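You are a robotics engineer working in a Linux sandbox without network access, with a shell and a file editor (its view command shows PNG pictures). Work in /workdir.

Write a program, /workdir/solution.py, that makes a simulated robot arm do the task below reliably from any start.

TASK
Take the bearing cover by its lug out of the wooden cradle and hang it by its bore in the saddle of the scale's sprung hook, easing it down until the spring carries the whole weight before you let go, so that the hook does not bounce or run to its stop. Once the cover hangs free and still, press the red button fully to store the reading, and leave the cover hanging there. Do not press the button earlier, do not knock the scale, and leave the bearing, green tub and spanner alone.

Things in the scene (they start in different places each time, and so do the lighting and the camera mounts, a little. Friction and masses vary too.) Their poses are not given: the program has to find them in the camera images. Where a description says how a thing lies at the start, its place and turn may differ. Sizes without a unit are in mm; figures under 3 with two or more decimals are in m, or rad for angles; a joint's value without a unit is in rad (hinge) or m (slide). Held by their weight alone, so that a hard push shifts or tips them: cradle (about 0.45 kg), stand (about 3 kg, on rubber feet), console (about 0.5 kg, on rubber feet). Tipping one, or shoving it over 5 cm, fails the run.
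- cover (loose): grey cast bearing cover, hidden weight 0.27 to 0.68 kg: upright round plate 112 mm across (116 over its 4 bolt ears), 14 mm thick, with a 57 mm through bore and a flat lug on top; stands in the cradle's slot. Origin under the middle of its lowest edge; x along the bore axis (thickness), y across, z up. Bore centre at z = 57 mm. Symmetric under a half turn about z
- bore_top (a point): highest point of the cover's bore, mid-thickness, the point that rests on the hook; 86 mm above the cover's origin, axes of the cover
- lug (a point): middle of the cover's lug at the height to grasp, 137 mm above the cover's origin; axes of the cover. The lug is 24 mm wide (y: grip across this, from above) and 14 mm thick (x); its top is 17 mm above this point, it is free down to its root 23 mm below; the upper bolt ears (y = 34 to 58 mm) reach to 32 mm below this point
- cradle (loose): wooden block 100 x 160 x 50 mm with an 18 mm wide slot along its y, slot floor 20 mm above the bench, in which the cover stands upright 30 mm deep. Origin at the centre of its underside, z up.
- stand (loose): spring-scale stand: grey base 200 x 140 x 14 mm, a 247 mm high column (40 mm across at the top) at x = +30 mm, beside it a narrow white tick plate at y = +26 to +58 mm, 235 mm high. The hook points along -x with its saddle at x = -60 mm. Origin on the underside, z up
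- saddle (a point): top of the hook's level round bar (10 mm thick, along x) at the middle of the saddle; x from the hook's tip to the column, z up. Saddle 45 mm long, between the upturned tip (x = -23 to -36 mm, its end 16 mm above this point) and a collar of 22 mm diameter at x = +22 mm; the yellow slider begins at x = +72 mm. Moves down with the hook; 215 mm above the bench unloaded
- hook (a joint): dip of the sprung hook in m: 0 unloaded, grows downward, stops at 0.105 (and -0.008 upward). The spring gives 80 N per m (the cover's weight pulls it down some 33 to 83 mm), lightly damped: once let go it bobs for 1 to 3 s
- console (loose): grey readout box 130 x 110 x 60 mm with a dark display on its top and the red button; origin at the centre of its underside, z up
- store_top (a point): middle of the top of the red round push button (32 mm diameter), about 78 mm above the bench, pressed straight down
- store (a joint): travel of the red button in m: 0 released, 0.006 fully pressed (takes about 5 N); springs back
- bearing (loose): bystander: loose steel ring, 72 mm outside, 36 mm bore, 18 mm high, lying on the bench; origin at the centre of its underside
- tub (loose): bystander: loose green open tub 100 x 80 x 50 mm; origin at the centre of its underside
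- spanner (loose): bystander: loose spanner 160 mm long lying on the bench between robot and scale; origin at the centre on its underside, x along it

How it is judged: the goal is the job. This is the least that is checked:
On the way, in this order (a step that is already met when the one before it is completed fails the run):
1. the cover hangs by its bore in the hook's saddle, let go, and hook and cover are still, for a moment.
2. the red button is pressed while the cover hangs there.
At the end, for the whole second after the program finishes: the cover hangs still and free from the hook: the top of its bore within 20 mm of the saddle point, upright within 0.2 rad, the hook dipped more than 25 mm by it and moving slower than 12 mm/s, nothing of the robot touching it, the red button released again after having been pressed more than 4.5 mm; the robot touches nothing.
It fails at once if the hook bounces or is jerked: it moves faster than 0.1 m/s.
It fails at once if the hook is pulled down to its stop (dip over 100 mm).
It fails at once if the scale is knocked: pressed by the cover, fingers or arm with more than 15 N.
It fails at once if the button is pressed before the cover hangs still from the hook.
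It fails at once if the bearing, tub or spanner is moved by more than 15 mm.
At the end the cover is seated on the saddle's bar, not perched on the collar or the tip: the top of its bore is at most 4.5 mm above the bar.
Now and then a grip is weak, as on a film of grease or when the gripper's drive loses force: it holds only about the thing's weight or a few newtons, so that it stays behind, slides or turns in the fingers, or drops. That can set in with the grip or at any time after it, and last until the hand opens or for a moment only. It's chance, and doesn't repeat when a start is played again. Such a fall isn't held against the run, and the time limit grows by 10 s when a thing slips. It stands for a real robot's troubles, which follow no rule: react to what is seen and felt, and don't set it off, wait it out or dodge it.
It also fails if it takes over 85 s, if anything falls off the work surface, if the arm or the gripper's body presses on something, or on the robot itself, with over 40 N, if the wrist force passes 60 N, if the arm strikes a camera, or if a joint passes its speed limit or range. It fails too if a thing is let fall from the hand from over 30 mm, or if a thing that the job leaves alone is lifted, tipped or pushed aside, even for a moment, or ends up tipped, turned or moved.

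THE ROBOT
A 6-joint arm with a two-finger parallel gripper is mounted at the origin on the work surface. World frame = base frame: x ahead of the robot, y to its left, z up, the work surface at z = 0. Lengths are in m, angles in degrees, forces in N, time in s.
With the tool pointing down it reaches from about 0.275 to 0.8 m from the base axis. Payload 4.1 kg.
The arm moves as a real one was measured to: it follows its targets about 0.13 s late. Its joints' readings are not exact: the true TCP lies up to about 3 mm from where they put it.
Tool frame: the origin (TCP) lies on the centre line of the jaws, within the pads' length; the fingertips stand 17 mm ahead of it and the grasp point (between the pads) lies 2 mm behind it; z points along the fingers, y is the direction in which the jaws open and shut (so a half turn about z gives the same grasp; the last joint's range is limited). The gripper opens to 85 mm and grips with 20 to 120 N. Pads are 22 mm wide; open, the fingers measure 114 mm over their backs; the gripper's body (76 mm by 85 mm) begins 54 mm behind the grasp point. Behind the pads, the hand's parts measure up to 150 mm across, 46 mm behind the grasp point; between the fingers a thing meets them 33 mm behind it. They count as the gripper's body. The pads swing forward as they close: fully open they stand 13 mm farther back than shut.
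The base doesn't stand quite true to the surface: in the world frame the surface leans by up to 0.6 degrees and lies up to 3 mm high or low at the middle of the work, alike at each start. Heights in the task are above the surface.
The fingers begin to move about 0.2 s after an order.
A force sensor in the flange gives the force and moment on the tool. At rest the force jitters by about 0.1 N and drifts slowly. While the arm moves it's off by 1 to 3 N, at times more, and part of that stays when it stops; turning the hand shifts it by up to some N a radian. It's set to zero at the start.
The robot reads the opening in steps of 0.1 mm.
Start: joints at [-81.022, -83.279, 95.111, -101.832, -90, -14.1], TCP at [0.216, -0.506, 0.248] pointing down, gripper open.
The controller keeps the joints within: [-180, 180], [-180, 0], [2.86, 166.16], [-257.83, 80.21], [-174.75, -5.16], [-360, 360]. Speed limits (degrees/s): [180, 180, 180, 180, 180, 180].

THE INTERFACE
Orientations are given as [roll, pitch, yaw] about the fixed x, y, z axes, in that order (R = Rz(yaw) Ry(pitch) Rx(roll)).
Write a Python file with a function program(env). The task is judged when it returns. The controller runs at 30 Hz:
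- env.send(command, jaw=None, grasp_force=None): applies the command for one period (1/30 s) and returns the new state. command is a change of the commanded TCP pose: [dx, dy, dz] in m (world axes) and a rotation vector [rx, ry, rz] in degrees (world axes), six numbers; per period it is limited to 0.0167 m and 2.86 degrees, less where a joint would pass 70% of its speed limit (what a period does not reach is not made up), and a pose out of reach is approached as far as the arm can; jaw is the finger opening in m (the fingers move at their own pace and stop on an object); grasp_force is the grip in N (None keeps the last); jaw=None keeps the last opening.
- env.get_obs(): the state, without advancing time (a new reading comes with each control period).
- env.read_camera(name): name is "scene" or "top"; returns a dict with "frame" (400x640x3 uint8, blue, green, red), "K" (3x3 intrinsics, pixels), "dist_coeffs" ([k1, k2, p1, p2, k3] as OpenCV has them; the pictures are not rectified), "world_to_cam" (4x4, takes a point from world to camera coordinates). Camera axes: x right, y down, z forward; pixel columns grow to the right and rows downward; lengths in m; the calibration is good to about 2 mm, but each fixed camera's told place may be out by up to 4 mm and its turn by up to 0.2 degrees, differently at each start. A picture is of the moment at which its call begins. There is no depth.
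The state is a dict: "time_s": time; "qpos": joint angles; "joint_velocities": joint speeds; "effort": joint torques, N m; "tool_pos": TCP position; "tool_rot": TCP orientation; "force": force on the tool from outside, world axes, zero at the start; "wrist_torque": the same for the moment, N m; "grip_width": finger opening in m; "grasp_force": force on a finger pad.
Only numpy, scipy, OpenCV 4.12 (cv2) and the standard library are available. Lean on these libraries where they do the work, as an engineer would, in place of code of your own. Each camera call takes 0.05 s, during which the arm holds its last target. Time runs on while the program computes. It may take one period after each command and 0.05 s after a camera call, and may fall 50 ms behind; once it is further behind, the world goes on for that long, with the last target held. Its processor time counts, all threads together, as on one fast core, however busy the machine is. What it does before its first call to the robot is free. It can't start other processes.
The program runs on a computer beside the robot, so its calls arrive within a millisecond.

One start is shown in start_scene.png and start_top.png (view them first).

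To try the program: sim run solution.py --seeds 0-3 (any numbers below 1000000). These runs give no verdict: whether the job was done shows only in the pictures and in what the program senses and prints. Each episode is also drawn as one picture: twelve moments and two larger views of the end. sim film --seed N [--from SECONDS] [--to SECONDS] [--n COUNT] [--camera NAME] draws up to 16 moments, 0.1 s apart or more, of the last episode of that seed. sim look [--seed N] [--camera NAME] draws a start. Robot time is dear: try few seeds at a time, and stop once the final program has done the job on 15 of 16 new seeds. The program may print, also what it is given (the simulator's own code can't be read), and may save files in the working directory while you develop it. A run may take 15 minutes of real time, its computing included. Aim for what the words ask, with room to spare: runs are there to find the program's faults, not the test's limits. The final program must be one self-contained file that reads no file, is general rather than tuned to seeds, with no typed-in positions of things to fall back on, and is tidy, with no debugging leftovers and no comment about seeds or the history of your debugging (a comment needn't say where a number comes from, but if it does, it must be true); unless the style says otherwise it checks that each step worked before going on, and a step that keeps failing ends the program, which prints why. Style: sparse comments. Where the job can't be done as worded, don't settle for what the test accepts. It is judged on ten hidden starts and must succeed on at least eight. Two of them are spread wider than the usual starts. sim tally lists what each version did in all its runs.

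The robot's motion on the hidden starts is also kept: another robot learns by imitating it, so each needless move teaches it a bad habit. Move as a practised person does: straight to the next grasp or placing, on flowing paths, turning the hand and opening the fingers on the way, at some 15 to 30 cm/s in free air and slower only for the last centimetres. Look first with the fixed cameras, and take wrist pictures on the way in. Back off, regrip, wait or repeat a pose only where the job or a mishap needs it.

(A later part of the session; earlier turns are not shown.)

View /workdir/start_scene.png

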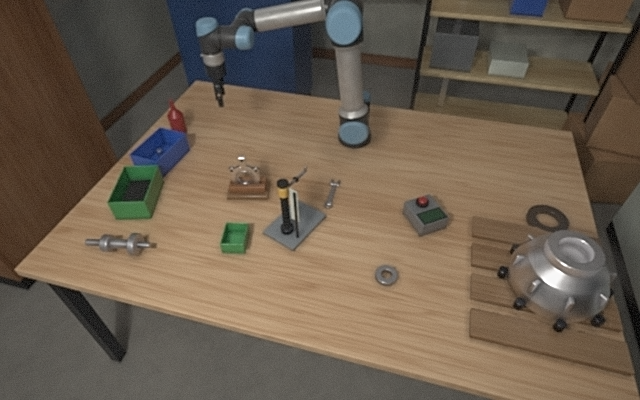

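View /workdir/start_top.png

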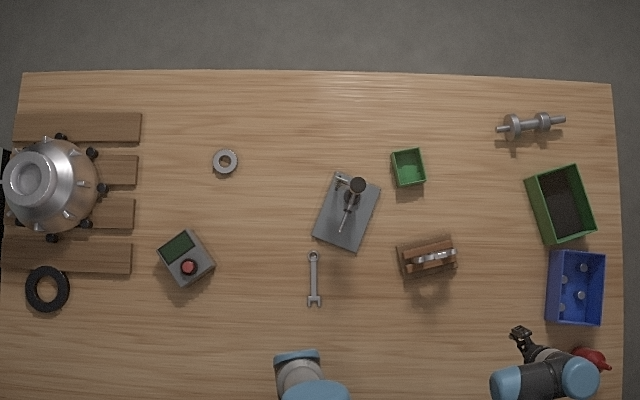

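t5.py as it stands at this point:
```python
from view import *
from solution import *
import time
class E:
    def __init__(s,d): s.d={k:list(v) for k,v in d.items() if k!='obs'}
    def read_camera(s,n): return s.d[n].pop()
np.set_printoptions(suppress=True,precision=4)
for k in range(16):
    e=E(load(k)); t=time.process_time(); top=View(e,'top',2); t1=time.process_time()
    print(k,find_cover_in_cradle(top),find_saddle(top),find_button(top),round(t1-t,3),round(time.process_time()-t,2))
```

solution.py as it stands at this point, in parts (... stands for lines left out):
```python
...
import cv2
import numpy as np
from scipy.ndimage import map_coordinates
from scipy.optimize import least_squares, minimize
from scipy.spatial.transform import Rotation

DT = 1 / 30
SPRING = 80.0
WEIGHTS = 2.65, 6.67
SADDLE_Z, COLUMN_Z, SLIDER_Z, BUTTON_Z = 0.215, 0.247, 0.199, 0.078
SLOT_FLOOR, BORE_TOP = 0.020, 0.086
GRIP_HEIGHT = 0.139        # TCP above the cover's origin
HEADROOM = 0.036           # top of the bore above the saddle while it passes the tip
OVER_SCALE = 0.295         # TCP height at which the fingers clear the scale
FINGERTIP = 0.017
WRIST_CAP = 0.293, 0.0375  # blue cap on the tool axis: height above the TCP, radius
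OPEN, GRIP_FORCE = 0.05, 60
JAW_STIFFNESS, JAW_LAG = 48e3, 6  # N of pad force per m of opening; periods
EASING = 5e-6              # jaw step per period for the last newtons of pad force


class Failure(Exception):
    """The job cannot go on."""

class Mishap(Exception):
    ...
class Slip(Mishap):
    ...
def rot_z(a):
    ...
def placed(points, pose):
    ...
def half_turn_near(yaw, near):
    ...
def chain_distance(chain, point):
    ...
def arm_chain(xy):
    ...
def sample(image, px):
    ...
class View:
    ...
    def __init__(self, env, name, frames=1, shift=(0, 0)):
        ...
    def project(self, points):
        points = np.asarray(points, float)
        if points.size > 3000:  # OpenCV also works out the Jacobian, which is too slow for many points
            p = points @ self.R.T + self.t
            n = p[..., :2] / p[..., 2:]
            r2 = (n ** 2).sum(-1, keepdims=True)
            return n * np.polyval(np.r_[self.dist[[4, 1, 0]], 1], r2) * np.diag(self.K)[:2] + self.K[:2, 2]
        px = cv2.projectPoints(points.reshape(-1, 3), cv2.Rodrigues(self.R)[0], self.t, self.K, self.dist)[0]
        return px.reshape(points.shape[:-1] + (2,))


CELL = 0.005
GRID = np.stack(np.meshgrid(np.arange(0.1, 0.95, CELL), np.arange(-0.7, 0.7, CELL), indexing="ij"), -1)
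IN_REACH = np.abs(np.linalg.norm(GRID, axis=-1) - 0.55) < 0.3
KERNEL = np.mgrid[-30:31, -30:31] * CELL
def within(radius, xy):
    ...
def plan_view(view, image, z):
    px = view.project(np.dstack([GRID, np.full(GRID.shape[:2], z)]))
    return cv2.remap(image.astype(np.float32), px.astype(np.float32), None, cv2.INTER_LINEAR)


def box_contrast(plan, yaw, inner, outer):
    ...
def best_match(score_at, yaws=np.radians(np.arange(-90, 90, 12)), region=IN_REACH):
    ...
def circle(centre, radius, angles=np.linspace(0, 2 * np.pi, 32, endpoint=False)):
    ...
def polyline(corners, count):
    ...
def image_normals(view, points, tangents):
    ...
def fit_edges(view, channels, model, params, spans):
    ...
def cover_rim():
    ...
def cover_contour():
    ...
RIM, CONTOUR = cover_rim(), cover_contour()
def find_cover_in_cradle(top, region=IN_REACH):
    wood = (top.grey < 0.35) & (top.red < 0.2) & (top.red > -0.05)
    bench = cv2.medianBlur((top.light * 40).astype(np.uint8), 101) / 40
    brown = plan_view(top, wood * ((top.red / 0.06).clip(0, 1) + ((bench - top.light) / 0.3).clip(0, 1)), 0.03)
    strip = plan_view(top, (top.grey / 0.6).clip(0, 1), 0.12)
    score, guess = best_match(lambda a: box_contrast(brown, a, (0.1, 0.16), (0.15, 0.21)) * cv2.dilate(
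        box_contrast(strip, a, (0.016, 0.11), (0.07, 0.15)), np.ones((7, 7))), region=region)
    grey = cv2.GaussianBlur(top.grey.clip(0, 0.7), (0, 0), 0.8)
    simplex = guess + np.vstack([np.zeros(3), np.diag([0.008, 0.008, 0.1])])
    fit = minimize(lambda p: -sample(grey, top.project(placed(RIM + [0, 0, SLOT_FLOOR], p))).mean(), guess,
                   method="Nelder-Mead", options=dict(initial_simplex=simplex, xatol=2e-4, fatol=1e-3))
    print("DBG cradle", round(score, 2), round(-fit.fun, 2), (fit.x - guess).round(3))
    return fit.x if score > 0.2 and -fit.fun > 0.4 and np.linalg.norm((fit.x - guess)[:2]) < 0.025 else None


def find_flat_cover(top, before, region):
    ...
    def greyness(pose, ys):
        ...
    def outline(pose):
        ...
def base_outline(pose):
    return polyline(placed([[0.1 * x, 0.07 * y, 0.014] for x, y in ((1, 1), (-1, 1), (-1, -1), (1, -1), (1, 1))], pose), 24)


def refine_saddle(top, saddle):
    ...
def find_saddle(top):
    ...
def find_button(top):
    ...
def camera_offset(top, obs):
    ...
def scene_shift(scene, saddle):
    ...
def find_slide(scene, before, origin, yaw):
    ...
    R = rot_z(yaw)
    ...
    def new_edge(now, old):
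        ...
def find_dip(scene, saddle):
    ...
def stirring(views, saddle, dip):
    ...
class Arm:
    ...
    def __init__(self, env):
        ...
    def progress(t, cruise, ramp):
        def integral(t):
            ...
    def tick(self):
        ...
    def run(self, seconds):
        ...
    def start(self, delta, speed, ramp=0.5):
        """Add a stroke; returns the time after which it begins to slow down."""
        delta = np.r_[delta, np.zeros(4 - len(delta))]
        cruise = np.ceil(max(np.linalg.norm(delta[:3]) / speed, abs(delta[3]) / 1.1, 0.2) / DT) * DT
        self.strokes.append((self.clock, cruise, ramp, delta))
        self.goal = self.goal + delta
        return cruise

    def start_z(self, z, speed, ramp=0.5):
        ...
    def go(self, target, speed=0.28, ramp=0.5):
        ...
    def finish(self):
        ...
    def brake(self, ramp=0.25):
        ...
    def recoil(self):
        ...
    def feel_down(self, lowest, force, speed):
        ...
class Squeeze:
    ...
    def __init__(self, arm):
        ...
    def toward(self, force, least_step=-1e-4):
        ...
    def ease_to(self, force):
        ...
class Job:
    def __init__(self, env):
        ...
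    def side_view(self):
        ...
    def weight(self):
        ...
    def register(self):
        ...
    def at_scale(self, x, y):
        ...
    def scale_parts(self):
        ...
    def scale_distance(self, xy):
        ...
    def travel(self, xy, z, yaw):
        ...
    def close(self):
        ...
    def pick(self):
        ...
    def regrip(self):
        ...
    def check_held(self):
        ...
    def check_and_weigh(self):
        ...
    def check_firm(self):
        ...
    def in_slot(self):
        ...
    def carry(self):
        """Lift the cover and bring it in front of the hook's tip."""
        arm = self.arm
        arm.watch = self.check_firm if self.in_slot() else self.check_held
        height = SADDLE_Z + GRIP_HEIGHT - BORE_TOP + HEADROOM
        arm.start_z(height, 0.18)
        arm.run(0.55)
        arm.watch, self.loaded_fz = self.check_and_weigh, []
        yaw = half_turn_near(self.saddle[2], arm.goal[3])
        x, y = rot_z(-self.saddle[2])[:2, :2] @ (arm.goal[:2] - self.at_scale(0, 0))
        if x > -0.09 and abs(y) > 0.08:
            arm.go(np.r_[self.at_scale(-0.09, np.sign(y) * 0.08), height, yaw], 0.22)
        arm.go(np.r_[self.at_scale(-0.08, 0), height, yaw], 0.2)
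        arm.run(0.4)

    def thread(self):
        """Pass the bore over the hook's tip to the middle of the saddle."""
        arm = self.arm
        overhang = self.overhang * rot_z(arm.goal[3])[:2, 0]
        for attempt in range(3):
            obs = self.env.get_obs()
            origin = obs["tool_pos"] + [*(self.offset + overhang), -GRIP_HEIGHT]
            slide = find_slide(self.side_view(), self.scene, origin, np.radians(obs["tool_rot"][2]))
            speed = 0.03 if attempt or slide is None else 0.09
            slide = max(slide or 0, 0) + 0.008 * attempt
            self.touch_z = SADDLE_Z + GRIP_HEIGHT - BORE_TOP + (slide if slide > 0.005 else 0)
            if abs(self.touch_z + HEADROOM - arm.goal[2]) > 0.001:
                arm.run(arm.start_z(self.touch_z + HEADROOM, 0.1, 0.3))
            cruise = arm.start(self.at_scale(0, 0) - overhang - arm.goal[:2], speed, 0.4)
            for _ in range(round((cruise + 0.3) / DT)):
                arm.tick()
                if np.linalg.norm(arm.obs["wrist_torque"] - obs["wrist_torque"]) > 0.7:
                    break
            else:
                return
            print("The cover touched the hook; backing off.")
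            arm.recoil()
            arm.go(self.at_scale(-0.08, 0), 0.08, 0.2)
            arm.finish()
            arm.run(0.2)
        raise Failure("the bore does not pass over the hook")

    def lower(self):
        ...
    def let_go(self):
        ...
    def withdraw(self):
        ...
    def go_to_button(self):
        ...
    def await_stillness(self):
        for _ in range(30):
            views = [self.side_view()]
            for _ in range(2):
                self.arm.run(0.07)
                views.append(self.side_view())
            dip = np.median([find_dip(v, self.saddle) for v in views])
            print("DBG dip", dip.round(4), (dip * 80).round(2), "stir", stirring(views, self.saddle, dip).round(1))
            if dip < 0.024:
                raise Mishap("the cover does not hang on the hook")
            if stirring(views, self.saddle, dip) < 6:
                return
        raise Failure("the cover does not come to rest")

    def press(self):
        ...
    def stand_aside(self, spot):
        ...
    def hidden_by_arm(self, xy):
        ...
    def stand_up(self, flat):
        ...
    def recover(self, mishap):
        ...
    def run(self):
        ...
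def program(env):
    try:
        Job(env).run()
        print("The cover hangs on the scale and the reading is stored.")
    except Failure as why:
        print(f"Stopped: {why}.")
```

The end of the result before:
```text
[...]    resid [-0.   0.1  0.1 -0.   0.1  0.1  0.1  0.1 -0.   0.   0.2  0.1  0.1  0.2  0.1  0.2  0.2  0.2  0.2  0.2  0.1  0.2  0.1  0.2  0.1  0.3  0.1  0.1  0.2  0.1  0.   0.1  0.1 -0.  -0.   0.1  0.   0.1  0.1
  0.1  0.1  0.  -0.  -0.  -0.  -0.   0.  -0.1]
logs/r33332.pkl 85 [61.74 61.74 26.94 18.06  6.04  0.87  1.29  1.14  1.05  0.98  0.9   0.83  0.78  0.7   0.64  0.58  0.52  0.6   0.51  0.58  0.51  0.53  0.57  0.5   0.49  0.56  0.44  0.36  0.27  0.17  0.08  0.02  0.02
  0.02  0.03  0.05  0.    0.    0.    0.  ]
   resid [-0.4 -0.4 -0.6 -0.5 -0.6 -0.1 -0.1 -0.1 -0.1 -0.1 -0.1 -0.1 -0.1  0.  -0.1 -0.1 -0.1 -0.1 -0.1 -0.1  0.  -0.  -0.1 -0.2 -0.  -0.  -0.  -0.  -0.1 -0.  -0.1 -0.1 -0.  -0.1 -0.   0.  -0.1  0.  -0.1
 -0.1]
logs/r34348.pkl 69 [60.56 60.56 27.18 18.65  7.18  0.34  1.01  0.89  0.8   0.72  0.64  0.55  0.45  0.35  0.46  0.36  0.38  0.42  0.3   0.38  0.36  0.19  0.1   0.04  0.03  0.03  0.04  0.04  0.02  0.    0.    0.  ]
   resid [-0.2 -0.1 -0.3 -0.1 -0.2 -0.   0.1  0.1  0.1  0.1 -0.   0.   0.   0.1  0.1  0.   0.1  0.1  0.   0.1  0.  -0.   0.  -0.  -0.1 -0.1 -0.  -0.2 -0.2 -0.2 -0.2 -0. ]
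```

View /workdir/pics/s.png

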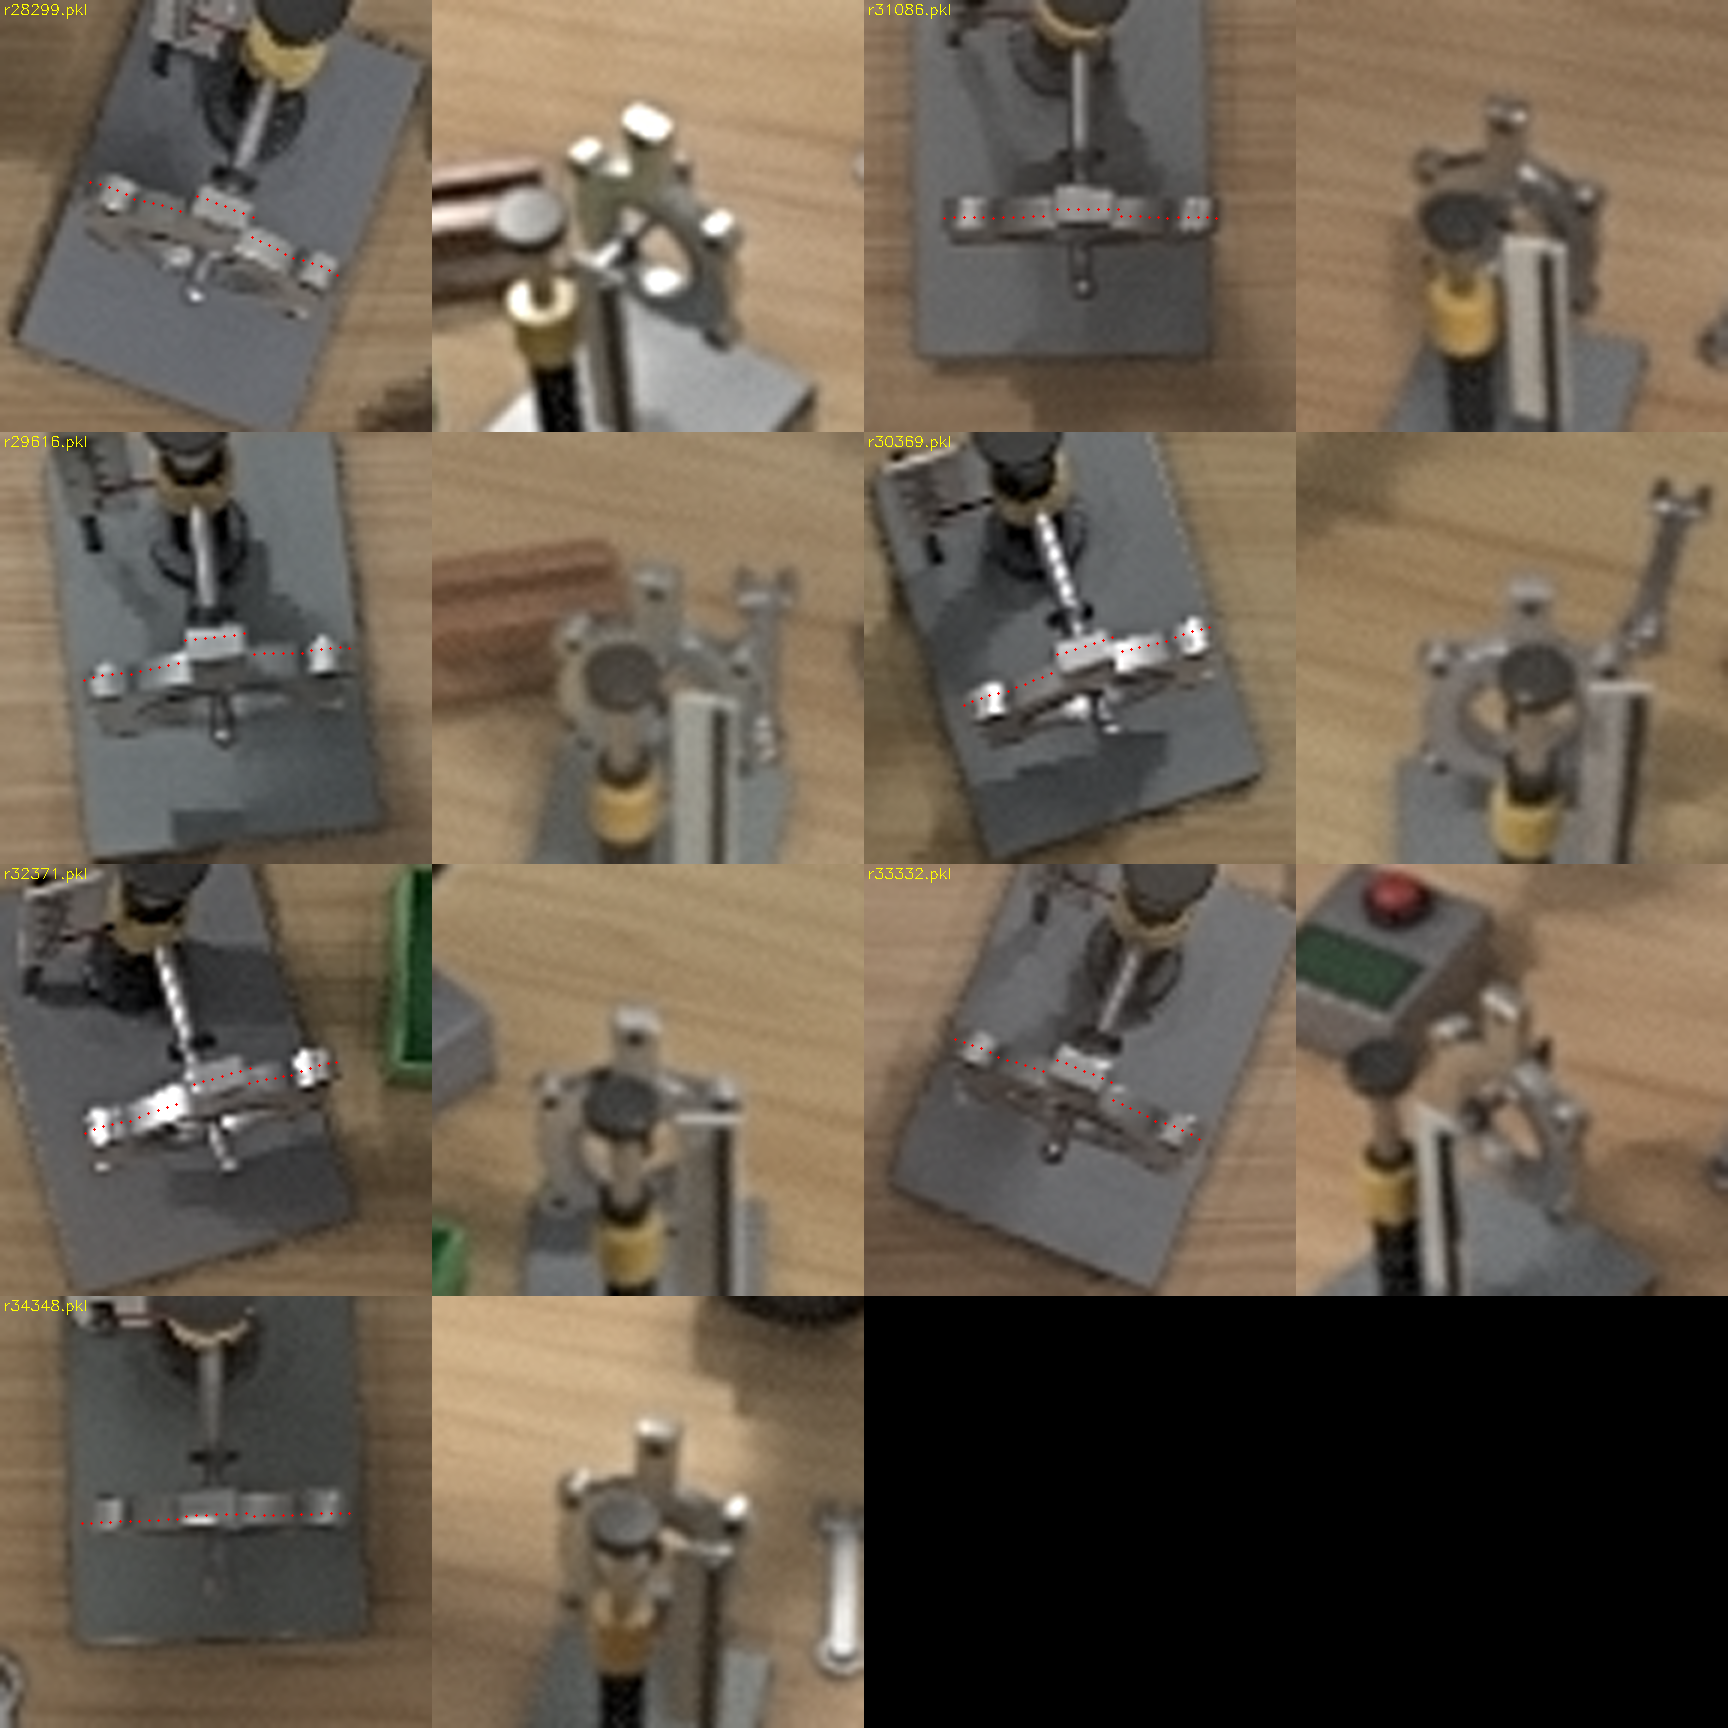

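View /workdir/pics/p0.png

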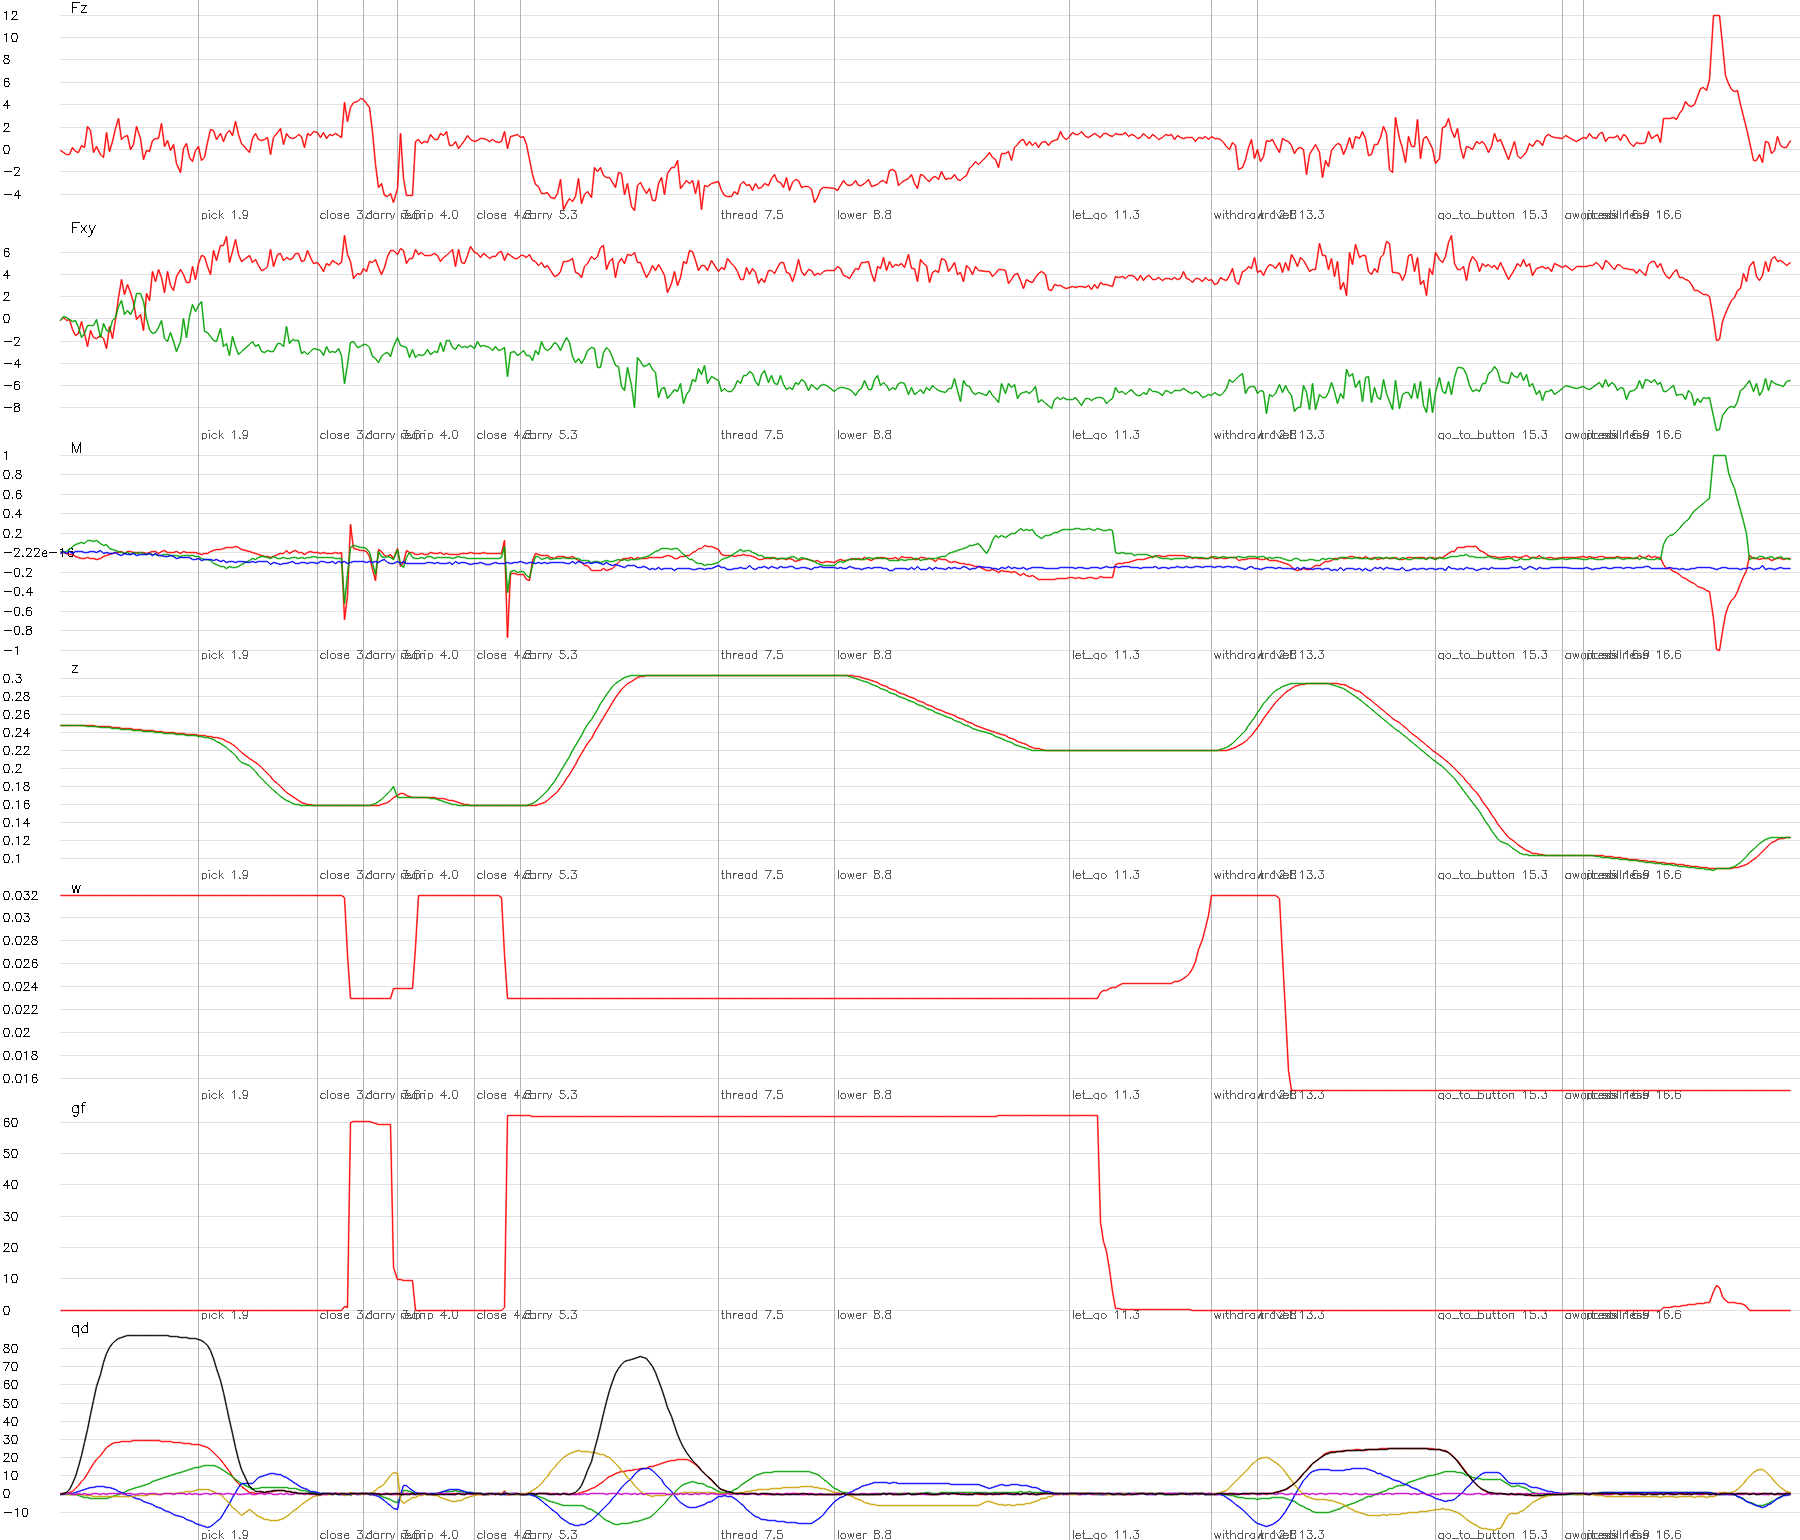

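```bash
cd /workdir; python3 - <<'E'
import re
s=open('solution.py').read()
def rep(a,b):
    global s
    assert s.count(a)==1,a
    s=s.replace(a,b)
s=re.sub(r'(?m)^ *print\("DBG.*\n','',s)
a=s.index('        points = np.asarray(points, float)\n        if points.size'); b=s.index('        px = cv2.projectPoints')
s=s[:a]+'        points = np.asarray(points, float)\n'+s[b:]
rep('''    px = view.project(np.dstack([GRID, np.full(GRID.shape[:2], z)]))
    return cv2.remap(image.astype(np.float32), px.astype(np.float32), None, cv2.INTER_LINEAR)
''','''    """The image resampled on GRID at a height."""
    cell_to_camera = np.c_[view.R[:, [1, 0]] * CELL, view.R @ [*GRID[0, 0], z] + view.t]
    maps = cv2.initUndistortRectifyMap(view.K, view.dist, np.linalg.inv(cell_to_camera), np.eye(3),
                                       GRID.shape[1::-1], cv2.CV_32FC1)
    return cv2.remap(image.astype(np.float32), *maps, cv2.INTER_LINEAR)
''')
rep('JAW_STIFFNESS, JAW_LAG = 48e3, 6  # N of pad force per m of opening; periods','JAW_STIFFNESS = 58e3       # N of pad force per m of opening, on the high side\nJAW_LAG = 6                # periods')
rep('score > 0.2 and -fit.fun > 0.4','score > 0.1 and -fit.fun > 0.35')
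rep('abs(delta[3]) / 1.1','abs(delta[3]) / TURN_RATE')
rep('OPEN, GRIP_FORCE = 0.05, 60\n','TURN_RATE = 1.0\nOPEN, GRIP_FORCE = 0.05, 60\n')
rep('''            speed = 0.03 if attempt or slide is None else 0.09
            slide = max(slide or 0, 0) + 0.008 * attempt
            self.touch_z = SADDLE_Z + GRIP_HEIGHT - BORE_TOP + (slide if slide > 0.005 else 0)
''','''            as_gripped = not attempt and slide is not None and slide < 0.0075
            slide, speed = (0, 0.09) if as_gripped else (max(slide or 0, 0) + 0.008 * attempt, 0.03)
            self.touch_z = TOUCH_Z + slide
''')
rep('height = SADDLE_Z + GRIP_HEIGHT - BORE_TOP + HEADROOM','height = TOUCH_Z + HEADROOM')
rep('HEADROOM = 0.036 ','TOUCH_Z = SADDLE_Z + GRIP_HEIGHT - BORE_TOP\nHEADROOM = 0.036 ')
rep('''            if stirring(views, self.saddle, dip) < 6:
                return''','''            if stirring(views, self.saddle, dip) < 6:
                print(f"The cover hangs still: hook down {1000 * dip:.0f} mm by the camera, "
                      f"{1000 * self.weight() / SPRING:.0f} mm by the felt weight.")
                return''')
rep('print("The cover hangs on the scale and the reading is stored.")','print("The button was pressed to its stop; done.")')
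rep('''    return polyline(placed([[0.1 * x, 0.07 * y, 0.014] for x, y in ((1, 1), (-1, 1), (-1, -1), (1, -1), (1, 1))], pose), 24)''','''    corners = [[0.1 * x, 0.07 * y, 0.014] for x, y in ((1, 1), (-1, 1), (-1, -1), (1, -1), (1, 1))]
    return polyline(placed(corners, pose), 24)''')
open('solution.py','w').write(s)
E
python3 t5.py; python3 -m pyflakes solution.py; awk 'length>120' solution.py; sed -n '/^class Job/,$p' solution.py
```

```text
0 [ 0.4373  0.2806 -0.1013] [ 0.5728  0.0995 -0.0449] [ 0.5543 -0.2981] 0.008 0.17
1 [ 0.5337 -0.2289  0.7844] [ 0.4578  0.0107 -0.2461] [0.3551 0.3268] 0.005 0.17
2 [ 0.5594  0.2851 -0.4157] [0.5751 0.0119 0.6133] [ 0.5537 -0.244 ] 0.004 0.17
3 [ 0.3829 -0.3046 -0.0763] [ 0.59    0.     -0.5676] [0.4418 0.2121] 0.003 0.17
4 [ 0.6248  0.2639 -0.2921] [ 0.6313 -0.0396  0.1215] [ 0.459  -0.3349] 0.004 0.16
5 [ 0.3885 -0.2393 -0.1152] [0.635  0.0567 0.0647] [0.4894 0.3111] 0.002 0.17
6 [ 0.4988  0.3529 -0.1355] [ 0.5208  0.1068 -0.2002] [ 0.3794 -0.2144] 0.006 0.17
7 [ 0.5184 -0.312  -0.3894] [0.4928 0.0779 0.5165] [0.3502 0.3626] 0.003 0.17
8 [ 0.5817 -0.3051 -0.1799] [ 0.4895  0.1652 -0.1904] [0.5519 0.3251] 0.003 0.18
9 [0.4704 0.3446 0.5802] [ 0.5177 -0.0217 -0.2972] [ 0.4907 -0.2096] 0.006 0.17
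10 [ 0.4728  0.1616 -0.6744] [ 0.6499  0.1098 -0.2595] [ 0.4015 -0.3262] 0.002 0.17
11 [ 0.5298  0.2656 -0.5021] [ 0.6181 -0.0491 -0.3316] [ 0.5854 -0.2066] 0.003 0.17
12 [ 0.3671 -0.1997 -0.283 ] [0.5939 0.0503 0.1807] [0.325 0.298] 0.004 0.17
13 [0.3889 0.3859 0.6183] [ 0.4696 -0.0818  0.1708] [ 0.4515 -0.3157] 0.003 0.17
14 [ 0.4615 -0.1895  0.0944] [ 0.6032 -0.0493 -0.1137] [0.5616 0.3153] 0.002 0.17
15 [ 0.4452  0.2546 -0.6041] [ 0.5293 -0.0851 -0.5689] [ 0.4282 -0.2879] 0.005 0.17
class Job:
    def __init__(self, env):
        self.env, self.arm = env, Arm(env)
        self.top, self.scene = View(env, "top", 2), View(env, "scene", 2)
        self.saddle, self.button = find_saddle(self.top), find_button(self.top)
        self.cover = find_cover_in_cradle(self.top)
        if self.cover is None:
            raise Failure("the cover is not to be seen in its cradle")
        self.shift = scene_shift(self.scene, self.saddle)
        self.offset = np.zeros(2)
        self.empty_fz, self.loaded_fz = [], []
        self.overhang = 0.0  # of the held cover, along the tool's x
        self.touch_z = self.last_held = None

    def side_view(self):
        return View(self.env, "scene", shift=self.shift)

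    def weight(self):
        """The sensor's error averages out over a move, so the empty and the loaded moves are compared."""
        if not self.loaded_fz:
            return np.mean(WEIGHTS)
        return np.clip(np.mean(self.empty_fz) - np.mean(self.loaded_fz), *WEIGHTS)

    def register(self):
        """Measure the top camera's offset from the robot anew and steer by the change."""
        obs = self.env.get_obs()
        offset = camera_offset(View(self.env, "top"), obs)
        if offset is not None:
            self.arm.start(self.offset - offset, 0.04, 0.3)
            self.offset = offset

    def at_scale(self, x, y):
        return placed([x, y, 0], self.saddle)[:2] - self.offset

    def scale_parts(self):
        """Points along the hook, the column, the tick plate and the hanging cover."""
        parts = [[-0.035, 0, 0], [0.03, 0, 0], [0.09, 0, 0], [0.09, 0.05, 0], [0, 0.05, 0], [0, -0.05, 0]]
        return placed(parts, self.saddle)[:, :2]

    def scale_distance(self, xy):
        return np.linalg.norm(self.scale_parts() - xy, axis=1).min()

    def travel(self, xy, z, yaw):
        """Take the empty hand to a place, round the robot's base and over the scale."""
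        arm = self.arm
        end = np.r_[xy - self.offset, z, yaw]
        line = np.linspace(arm.goal, end, 41)[1:-1]
        low = [i for i, p in enumerate(line) if p[2] < OVER_SCALE - 0.001 and self.scale_distance(p[:2]) < 0.11]
        vias = {i: np.r_[line[i, :2], OVER_SCALE, line[i, 3]] for i in low[:1] + low[-1:]}
        radius = np.linalg.norm(line[:, :2], axis=1)
        i = radius.argmin()
        if radius[i] < 0.3 and 0 < i < len(line) - 1:
            vias.setdefault(i, line[i])[:2] *= 0.32 / radius[i]
        for i in sorted(vias):
            arm.go(vias[i])
        arm.go(end)

    def close(self):
        arm = self.arm
        arm.jaw = 0
        arm.run(0.2)
        for _ in range(24):
            arm.tick()
            if arm.obs["grasp_force"] > arm.grip / 2:
                break
        arm.run(0.1)
        self.last_held = arm.obs["tool_pos"][:2]
        if not 0.019 < arm.obs["grip_width"] < 0.027:
            raise Mishap("the fingers did not close on the lug")

    def pick(self):
        arm = self.arm
        arm.jaw, first = OPEN, len(arm.fz)
        z = SLOT_FLOOR + GRIP_HEIGHT
        self.travel(self.cover[:2], z + 0.075, half_turn_near(self.cover[2], arm.goal[3]))
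        arm.start_z(z, 0.11)
        arm.run(0.5)
        self.register()
        arm.finish()
        self.empty_fz += arm.fz[first:]
        self.overhang = 0.0
        self.close()

    def regrip(self):
        """Take the lug again while the cover is still in the slot."""
        arm = self.arm
        z = SLOT_FLOOR + GRIP_HEIGHT
        arm.recoil()
        if arm.obs["grip_width"] > 0.018 and arm.goal[2] > z + 0.015:
            arm.run(arm.start_z(z + 0.015, 0.1, 0.2))
        arm.jaw = OPEN
        arm.run(0.3)
        arm.go(np.r_[self.cover[:2] - self.offset, z, half_turn_near(self.cover[2], arm.goal[3])], 0.1, 0.3)
        arm.finish()
        self.close()

    def check_held(self):
        if self.arm.obs["grip_width"] < 0.018:
            raise Slip("the cover slipped out of the fingers")
        self.last_held = self.arm.obs["tool_pos"][:2]

    def check_and_weigh(self):
        self.check_held()
        self.loaded_fz.append(self.arm.fz[-6])  # a little late, which leaves out a cover that is falling

    def check_firm(self):
        if self.arm.obs["grasp_force"] < 0.7 * GRIP_FORCE:
            raise Slip("the grip is weak")

    def in_slot(self):
        away = self.arm.obs["tool_pos"] - [*(self.cover[:2] - self.offset), SLOT_FLOOR + GRIP_HEIGHT]
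        return np.linalg.norm(away[:2]) < 0.015 and away[2] < 0.065

    def carry(self):
        """Lift the cover and bring it in front of the hook's tip."""
        arm = self.arm
        arm.watch = self.check_firm if self.in_slot() else self.check_held
        height = TOUCH_Z + HEADROOM
        arm.start_z(height, 0.18)
        arm.run(0.55)
        arm.watch, self.loaded_fz = self.check_and_weigh, []
        yaw = half_turn_near(self.saddle[2], arm.goal[3])
        x, y = rot_z(-self.saddle[2])[:2, :2] @ (arm.goal[:2] - self.at_scale(0, 0))
        if x > -0.09 and abs(y) > 0.08:
            arm.go(np.r_[self.at_scale(-0.09, np.sign(y) * 0.08), height, yaw], 0.22)
        arm.go(np.r_[self.at_scale(-0.08, 0), height, yaw], 0.2)
        arm.run(0.4)

    def thread(self):
        """Pass the bore over the hook's tip to the middle of the saddle."""
        arm = self.arm
        overhang = self.overhang * rot_z(arm.goal[3])[:2, 0]
        for attempt in range(3):
            obs = self.env.get_obs()
            origin = obs["tool_pos"] + [*(self.offset + overhang), -GRIP_HEIGHT]
            slide = find_slide(self.side_view(), self.scene, origin, np.radians(obs["tool_rot"][2]))
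            as_gripped = not attempt and slide is not None and slide < 0.0075
            slide, speed = (0, 0.09) if as_gripped else (max(slide or 0, 0) + 0.008 * attempt, 0.03)
            self.touch_z = TOUCH_Z + slide
            if abs(self.touch_z + HEADROOM - arm.goal[2]) > 0.001:
                arm.run(arm.start_z(self.touch_z + HEADROOM, 0.1, 0.3))
            cruise = arm.start(self.at_scale(0, 0) - overhang - arm.goal[:2], speed, 0.4)
            for _ in range(round((cruise + 0.3) / DT)):
                arm.tick()
                if np.linalg.norm(arm.obs["wrist_torque"] - obs["wrist_torque"]) > 0.7:
                    break
            else:
                return
            print("The cover touched the hook; backing off.")
            arm.recoil()
            arm.go(self.at_scale(-0.08, 0), 0.08, 0.2)
            arm.finish()
            arm.run(0.2)
        raise Failure("the bore does not pass over the hook")

    def lower(self):
        """Ease the cover down to where the spring carries it, going by geometry, sight and feel."""
        arm = self.arm
        arm.watch = self.check_held
        empty, dip = np.mean(self.empty_fz), self.weight() / SPRING
        self.register()
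        balance, speed = self.touch_z - dip, 0.045
        cruise = arm.start_z(balance + 0.001, speed, 0.4)
        arm.run(max(cruise - 0.3, (HEADROOM + 0.03) / speed))
        for _ in range(4):
            seen = find_dip(self.side_view(), self.saddle)
            by_sight = arm.z[-1] + seen - dip
            by_feel = np.mean(arm.z[-10:]) + (np.mean(arm.fz[-10:]) - empty) / SPRING
            balance = np.median([balance, by_sight, by_feel])
            if abs(balance - arm.goal[2]) > 0.004:
                arm.start_z(balance, 0.025, 0.3)
            arm.finish()
            arm.run(0.17)
            if (seen > 0.008 and abs(np.mean(arm.fz[-5:]) - empty) < 1.4) or abs(seen - dip) < 0.005:
                return
        raise Failure("the spring does not take the cover's weight")

    def let_go(self):
        """Ease the pad force to nothing, so that any weight left over slides on to the spring slowly."""
        arm = self.arm
        arm.watch, squeeze = None, Squeeze(arm)
        squeeze.ease_to(0.6)
        step = EASING
        while arm.jaw < 0.03:
            step = min(step * (1.5 if arm.obs["grasp_force"] < 0.15 else 1.05), 0.001)
            arm.jaw += step
            arm.tick()
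        arm.jaw = 0.04
        arm.run(0.2)
        if arm.obs["grip_width"] < 0.026:
            raise Failure("the fingers do not open")

    def withdraw(self):
        self.arm.start_z(max(OVER_SCALE, self.arm.z[-1] + 0.05), 0.16)
        self.arm.run(0.5)

    def go_to_button(self):
        arm = self.arm
        arm.jaw = 0
        if self.scale_distance(self.button) < 0.13:  # the hand's narrow side toward the scale
            self.travel(self.button, OVER_SCALE, half_turn_near(self.saddle[2] + np.pi / 2, arm.goal[3]))
        else:
            self.travel(self.button, 0.19, arm.goal[3])
        arm.run(arm.start_z(BUTTON_Z + FINGERTIP + 0.009, 0.16) + 0.15)
        self.register()
        arm.finish()

    def await_stillness(self):
        for _ in range(30):
            views = [self.side_view()]
            for _ in range(2):
                self.arm.run(0.07)
                views.append(self.side_view())
            dip = np.median([find_dip(v, self.saddle) for v in views])
            if dip < 0.024:
                raise Mishap("the cover does not hang on the hook")
            if stirring(views, self.saddle, dip) < 6:
                print(f"The cover hangs still: hook down {1000 * dip:.0f} mm by the camera, "
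                      f"{1000 * self.weight() / SPRING:.0f} mm by the felt weight.")
                return
        raise Failure("the cover does not come to rest")

    def press(self):
        arm = self.arm
        bottom = BUTTON_Z + FINGERTIP - 0.006
        for _ in range(2):
            stop = arm.feel_down(bottom - 0.009, 8, 0.012)
            arm.run(0.1)
            arm.start_z(bottom + 0.035, 0.12, 0.3)
            arm.finish()
            arm.run(0.15)
            if stop is not None and abs(stop - bottom) < 0.007:
                return
            self.register()
            arm.start_z(bottom + 0.015, 0.08, 0.3)
            arm.finish()
        raise Failure("the button does not go down fully")

    def stand_aside(self, spot):
        """Move to the nearest place from which the arm hides nothing round the spot from the top camera."""
        arm = self.arm
        places = [circle(0, r, np.arange(-1.2, 1.21, 0.15))[0][:, :2] for r in (0.33, 0.42, 0.51)]
        places = sorted(np.vstack(places), key=lambda p: np.linalg.norm(p - arm.goal[:2]))
        clear = (p for p in places if chain_distance(self.hidden_by_arm(p), spot) > 0.3)
        self.travel(next(clear, places[-1]), max(OVER_SCALE, arm.goal[2]), arm.goal[3])
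        arm.finish()
        arm.run(0.15)

    def hidden_by_arm(self, xy):
        eye = self.top.eye
        return eye[:2] + (arm_chain(xy) - eye[:2]) * eye[2] / (eye[2] - 0.55)

    def stand_up(self, flat):
        """Raise a cover that lies flat: it hinges on its lower edge, its lug turning in a light grip."""
        arm = self.arm
        along, reach = rot_z(flat[2])[:2, 0], 0.135
        hinge = flat[:2] - 0.057 * along
        lug = hinge + reach * along
        for xy in (lug, hinge):
            cramped = min(chain_distance(arm_chain(xy)[:3], p) for p in self.scale_parts()[:4]) < 0.075
            if cramped or np.linalg.norm(xy - self.button) < 0.11 or not 0.27 < np.linalg.norm(xy) < 0.8:
                raise Failure("the cover has fallen where the hand cannot get at its lug")
        arm.jaw, arm.grip = 0.038, 20
        self.travel(lug, OVER_SCALE if self.scale_distance(lug) < 0.2 else 0.17, half_turn_near(flat[2], arm.goal[3]))
        arm.run(arm.start_z(0.025, 0.16) + 0.15)
        self.register()
        arm.finish()
        arm.run(0.2)
        bench = arm.feel_down(0.004, 3, 0.007)
        if bench is None or bench > 0.02:
            raise Mishap("the fingers did not reach the bench beside the lug")
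        arm.start_z(bench + 0.002, 0.02, 0.1)
        self.close()
        squeeze = Squeeze(arm)
        arm.watch = lambda: squeeze.toward(1.25 * self.weight())
        arm.run(0.8)
        low = arm.goal[2]
        for a in np.linspace(0, np.pi / 2, 9)[1:]:
            xy = hinge + (reach * np.cos(a) - 0.007 * np.sin(a)) * along - self.offset
            arm.go(np.r_[xy, low + (GRIP_HEIGHT + 0.012 - low) * np.sin(a)], 0.09, 0.3)
        arm.finish()
        arm.watch = None
        squeeze.ease_to(1)  # the cover swings plumb as it begins to slide, and lands upright
        arm.start_z(GRIP_HEIGHT, 0.05, 0.2)
        arm.finish()
        arm.grip = GRIP_FORCE
        self.close()
        self.overhang = 0.007 * np.cos(flat[2] - arm.goal[3])  # the turning lug works toward one edge of the pads

    def recover(self, mishap):
        """Get hold of the cover again after a mishap; False if it has landed on the hook."""
        arm = self.arm
        arm.watch, arm.grip = None, GRIP_FORCE
        if isinstance(mishap, Slip) and self.in_slot():
            self.regrip()
            return True
        spot, arm.jaw = self.last_held, OPEN
        arm.brake()
        arm.run(0.25)
        if arm.goal[2] < OVER_SCALE:
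            self.withdraw()
        for _ in range(2):
            self.stand_aside(spot)
            top = View(self.env, "top", 2)
            self.saddle, _ = refine_saddle(top, self.saddle)
            if np.median([find_dip(self.side_view(), self.saddle) for _ in range(3)]) > 0.028:
                return False
            flat = find_flat_cover(top, self.top, within(0.3, self.last_held))
            if flat is not None:
                self.stand_up(flat)
                return True
            cover = find_cover_in_cradle(top, within(0.04, self.cover[:2]))
            if cover is not None:
                self.cover = cover
                self.pick()
                return True
            spot = self.hidden_by_arm(arm.goal[:2])[1]
        raise Failure("the cover has fallen and lies in no way that it can be taken by its lug")

    def run(self):
        mishap = None
        for _ in range(5):
            try:
                if mishap is None:
                    self.pick()
                if mishap is None or self.recover(mishap):
                    self.carry()
                    self.thread()
                    self.lower()
                    self.let_go()
                    self.withdraw()
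                self.go_to_button()
                self.await_stillness()
                return self.press()
            except Mishap as why:
                print(f"Mishap at {self.arm.obs['time_s']:.1f} s: {why}.")
                mishap = why
        raise Failure("the cover could not be hung in five tries")


def program(env):
    try:
        Job(env).run()
        print("The button was pressed to its stop; done.")
    except Failure as why:
        print(f"Stopped: {why}.")
```

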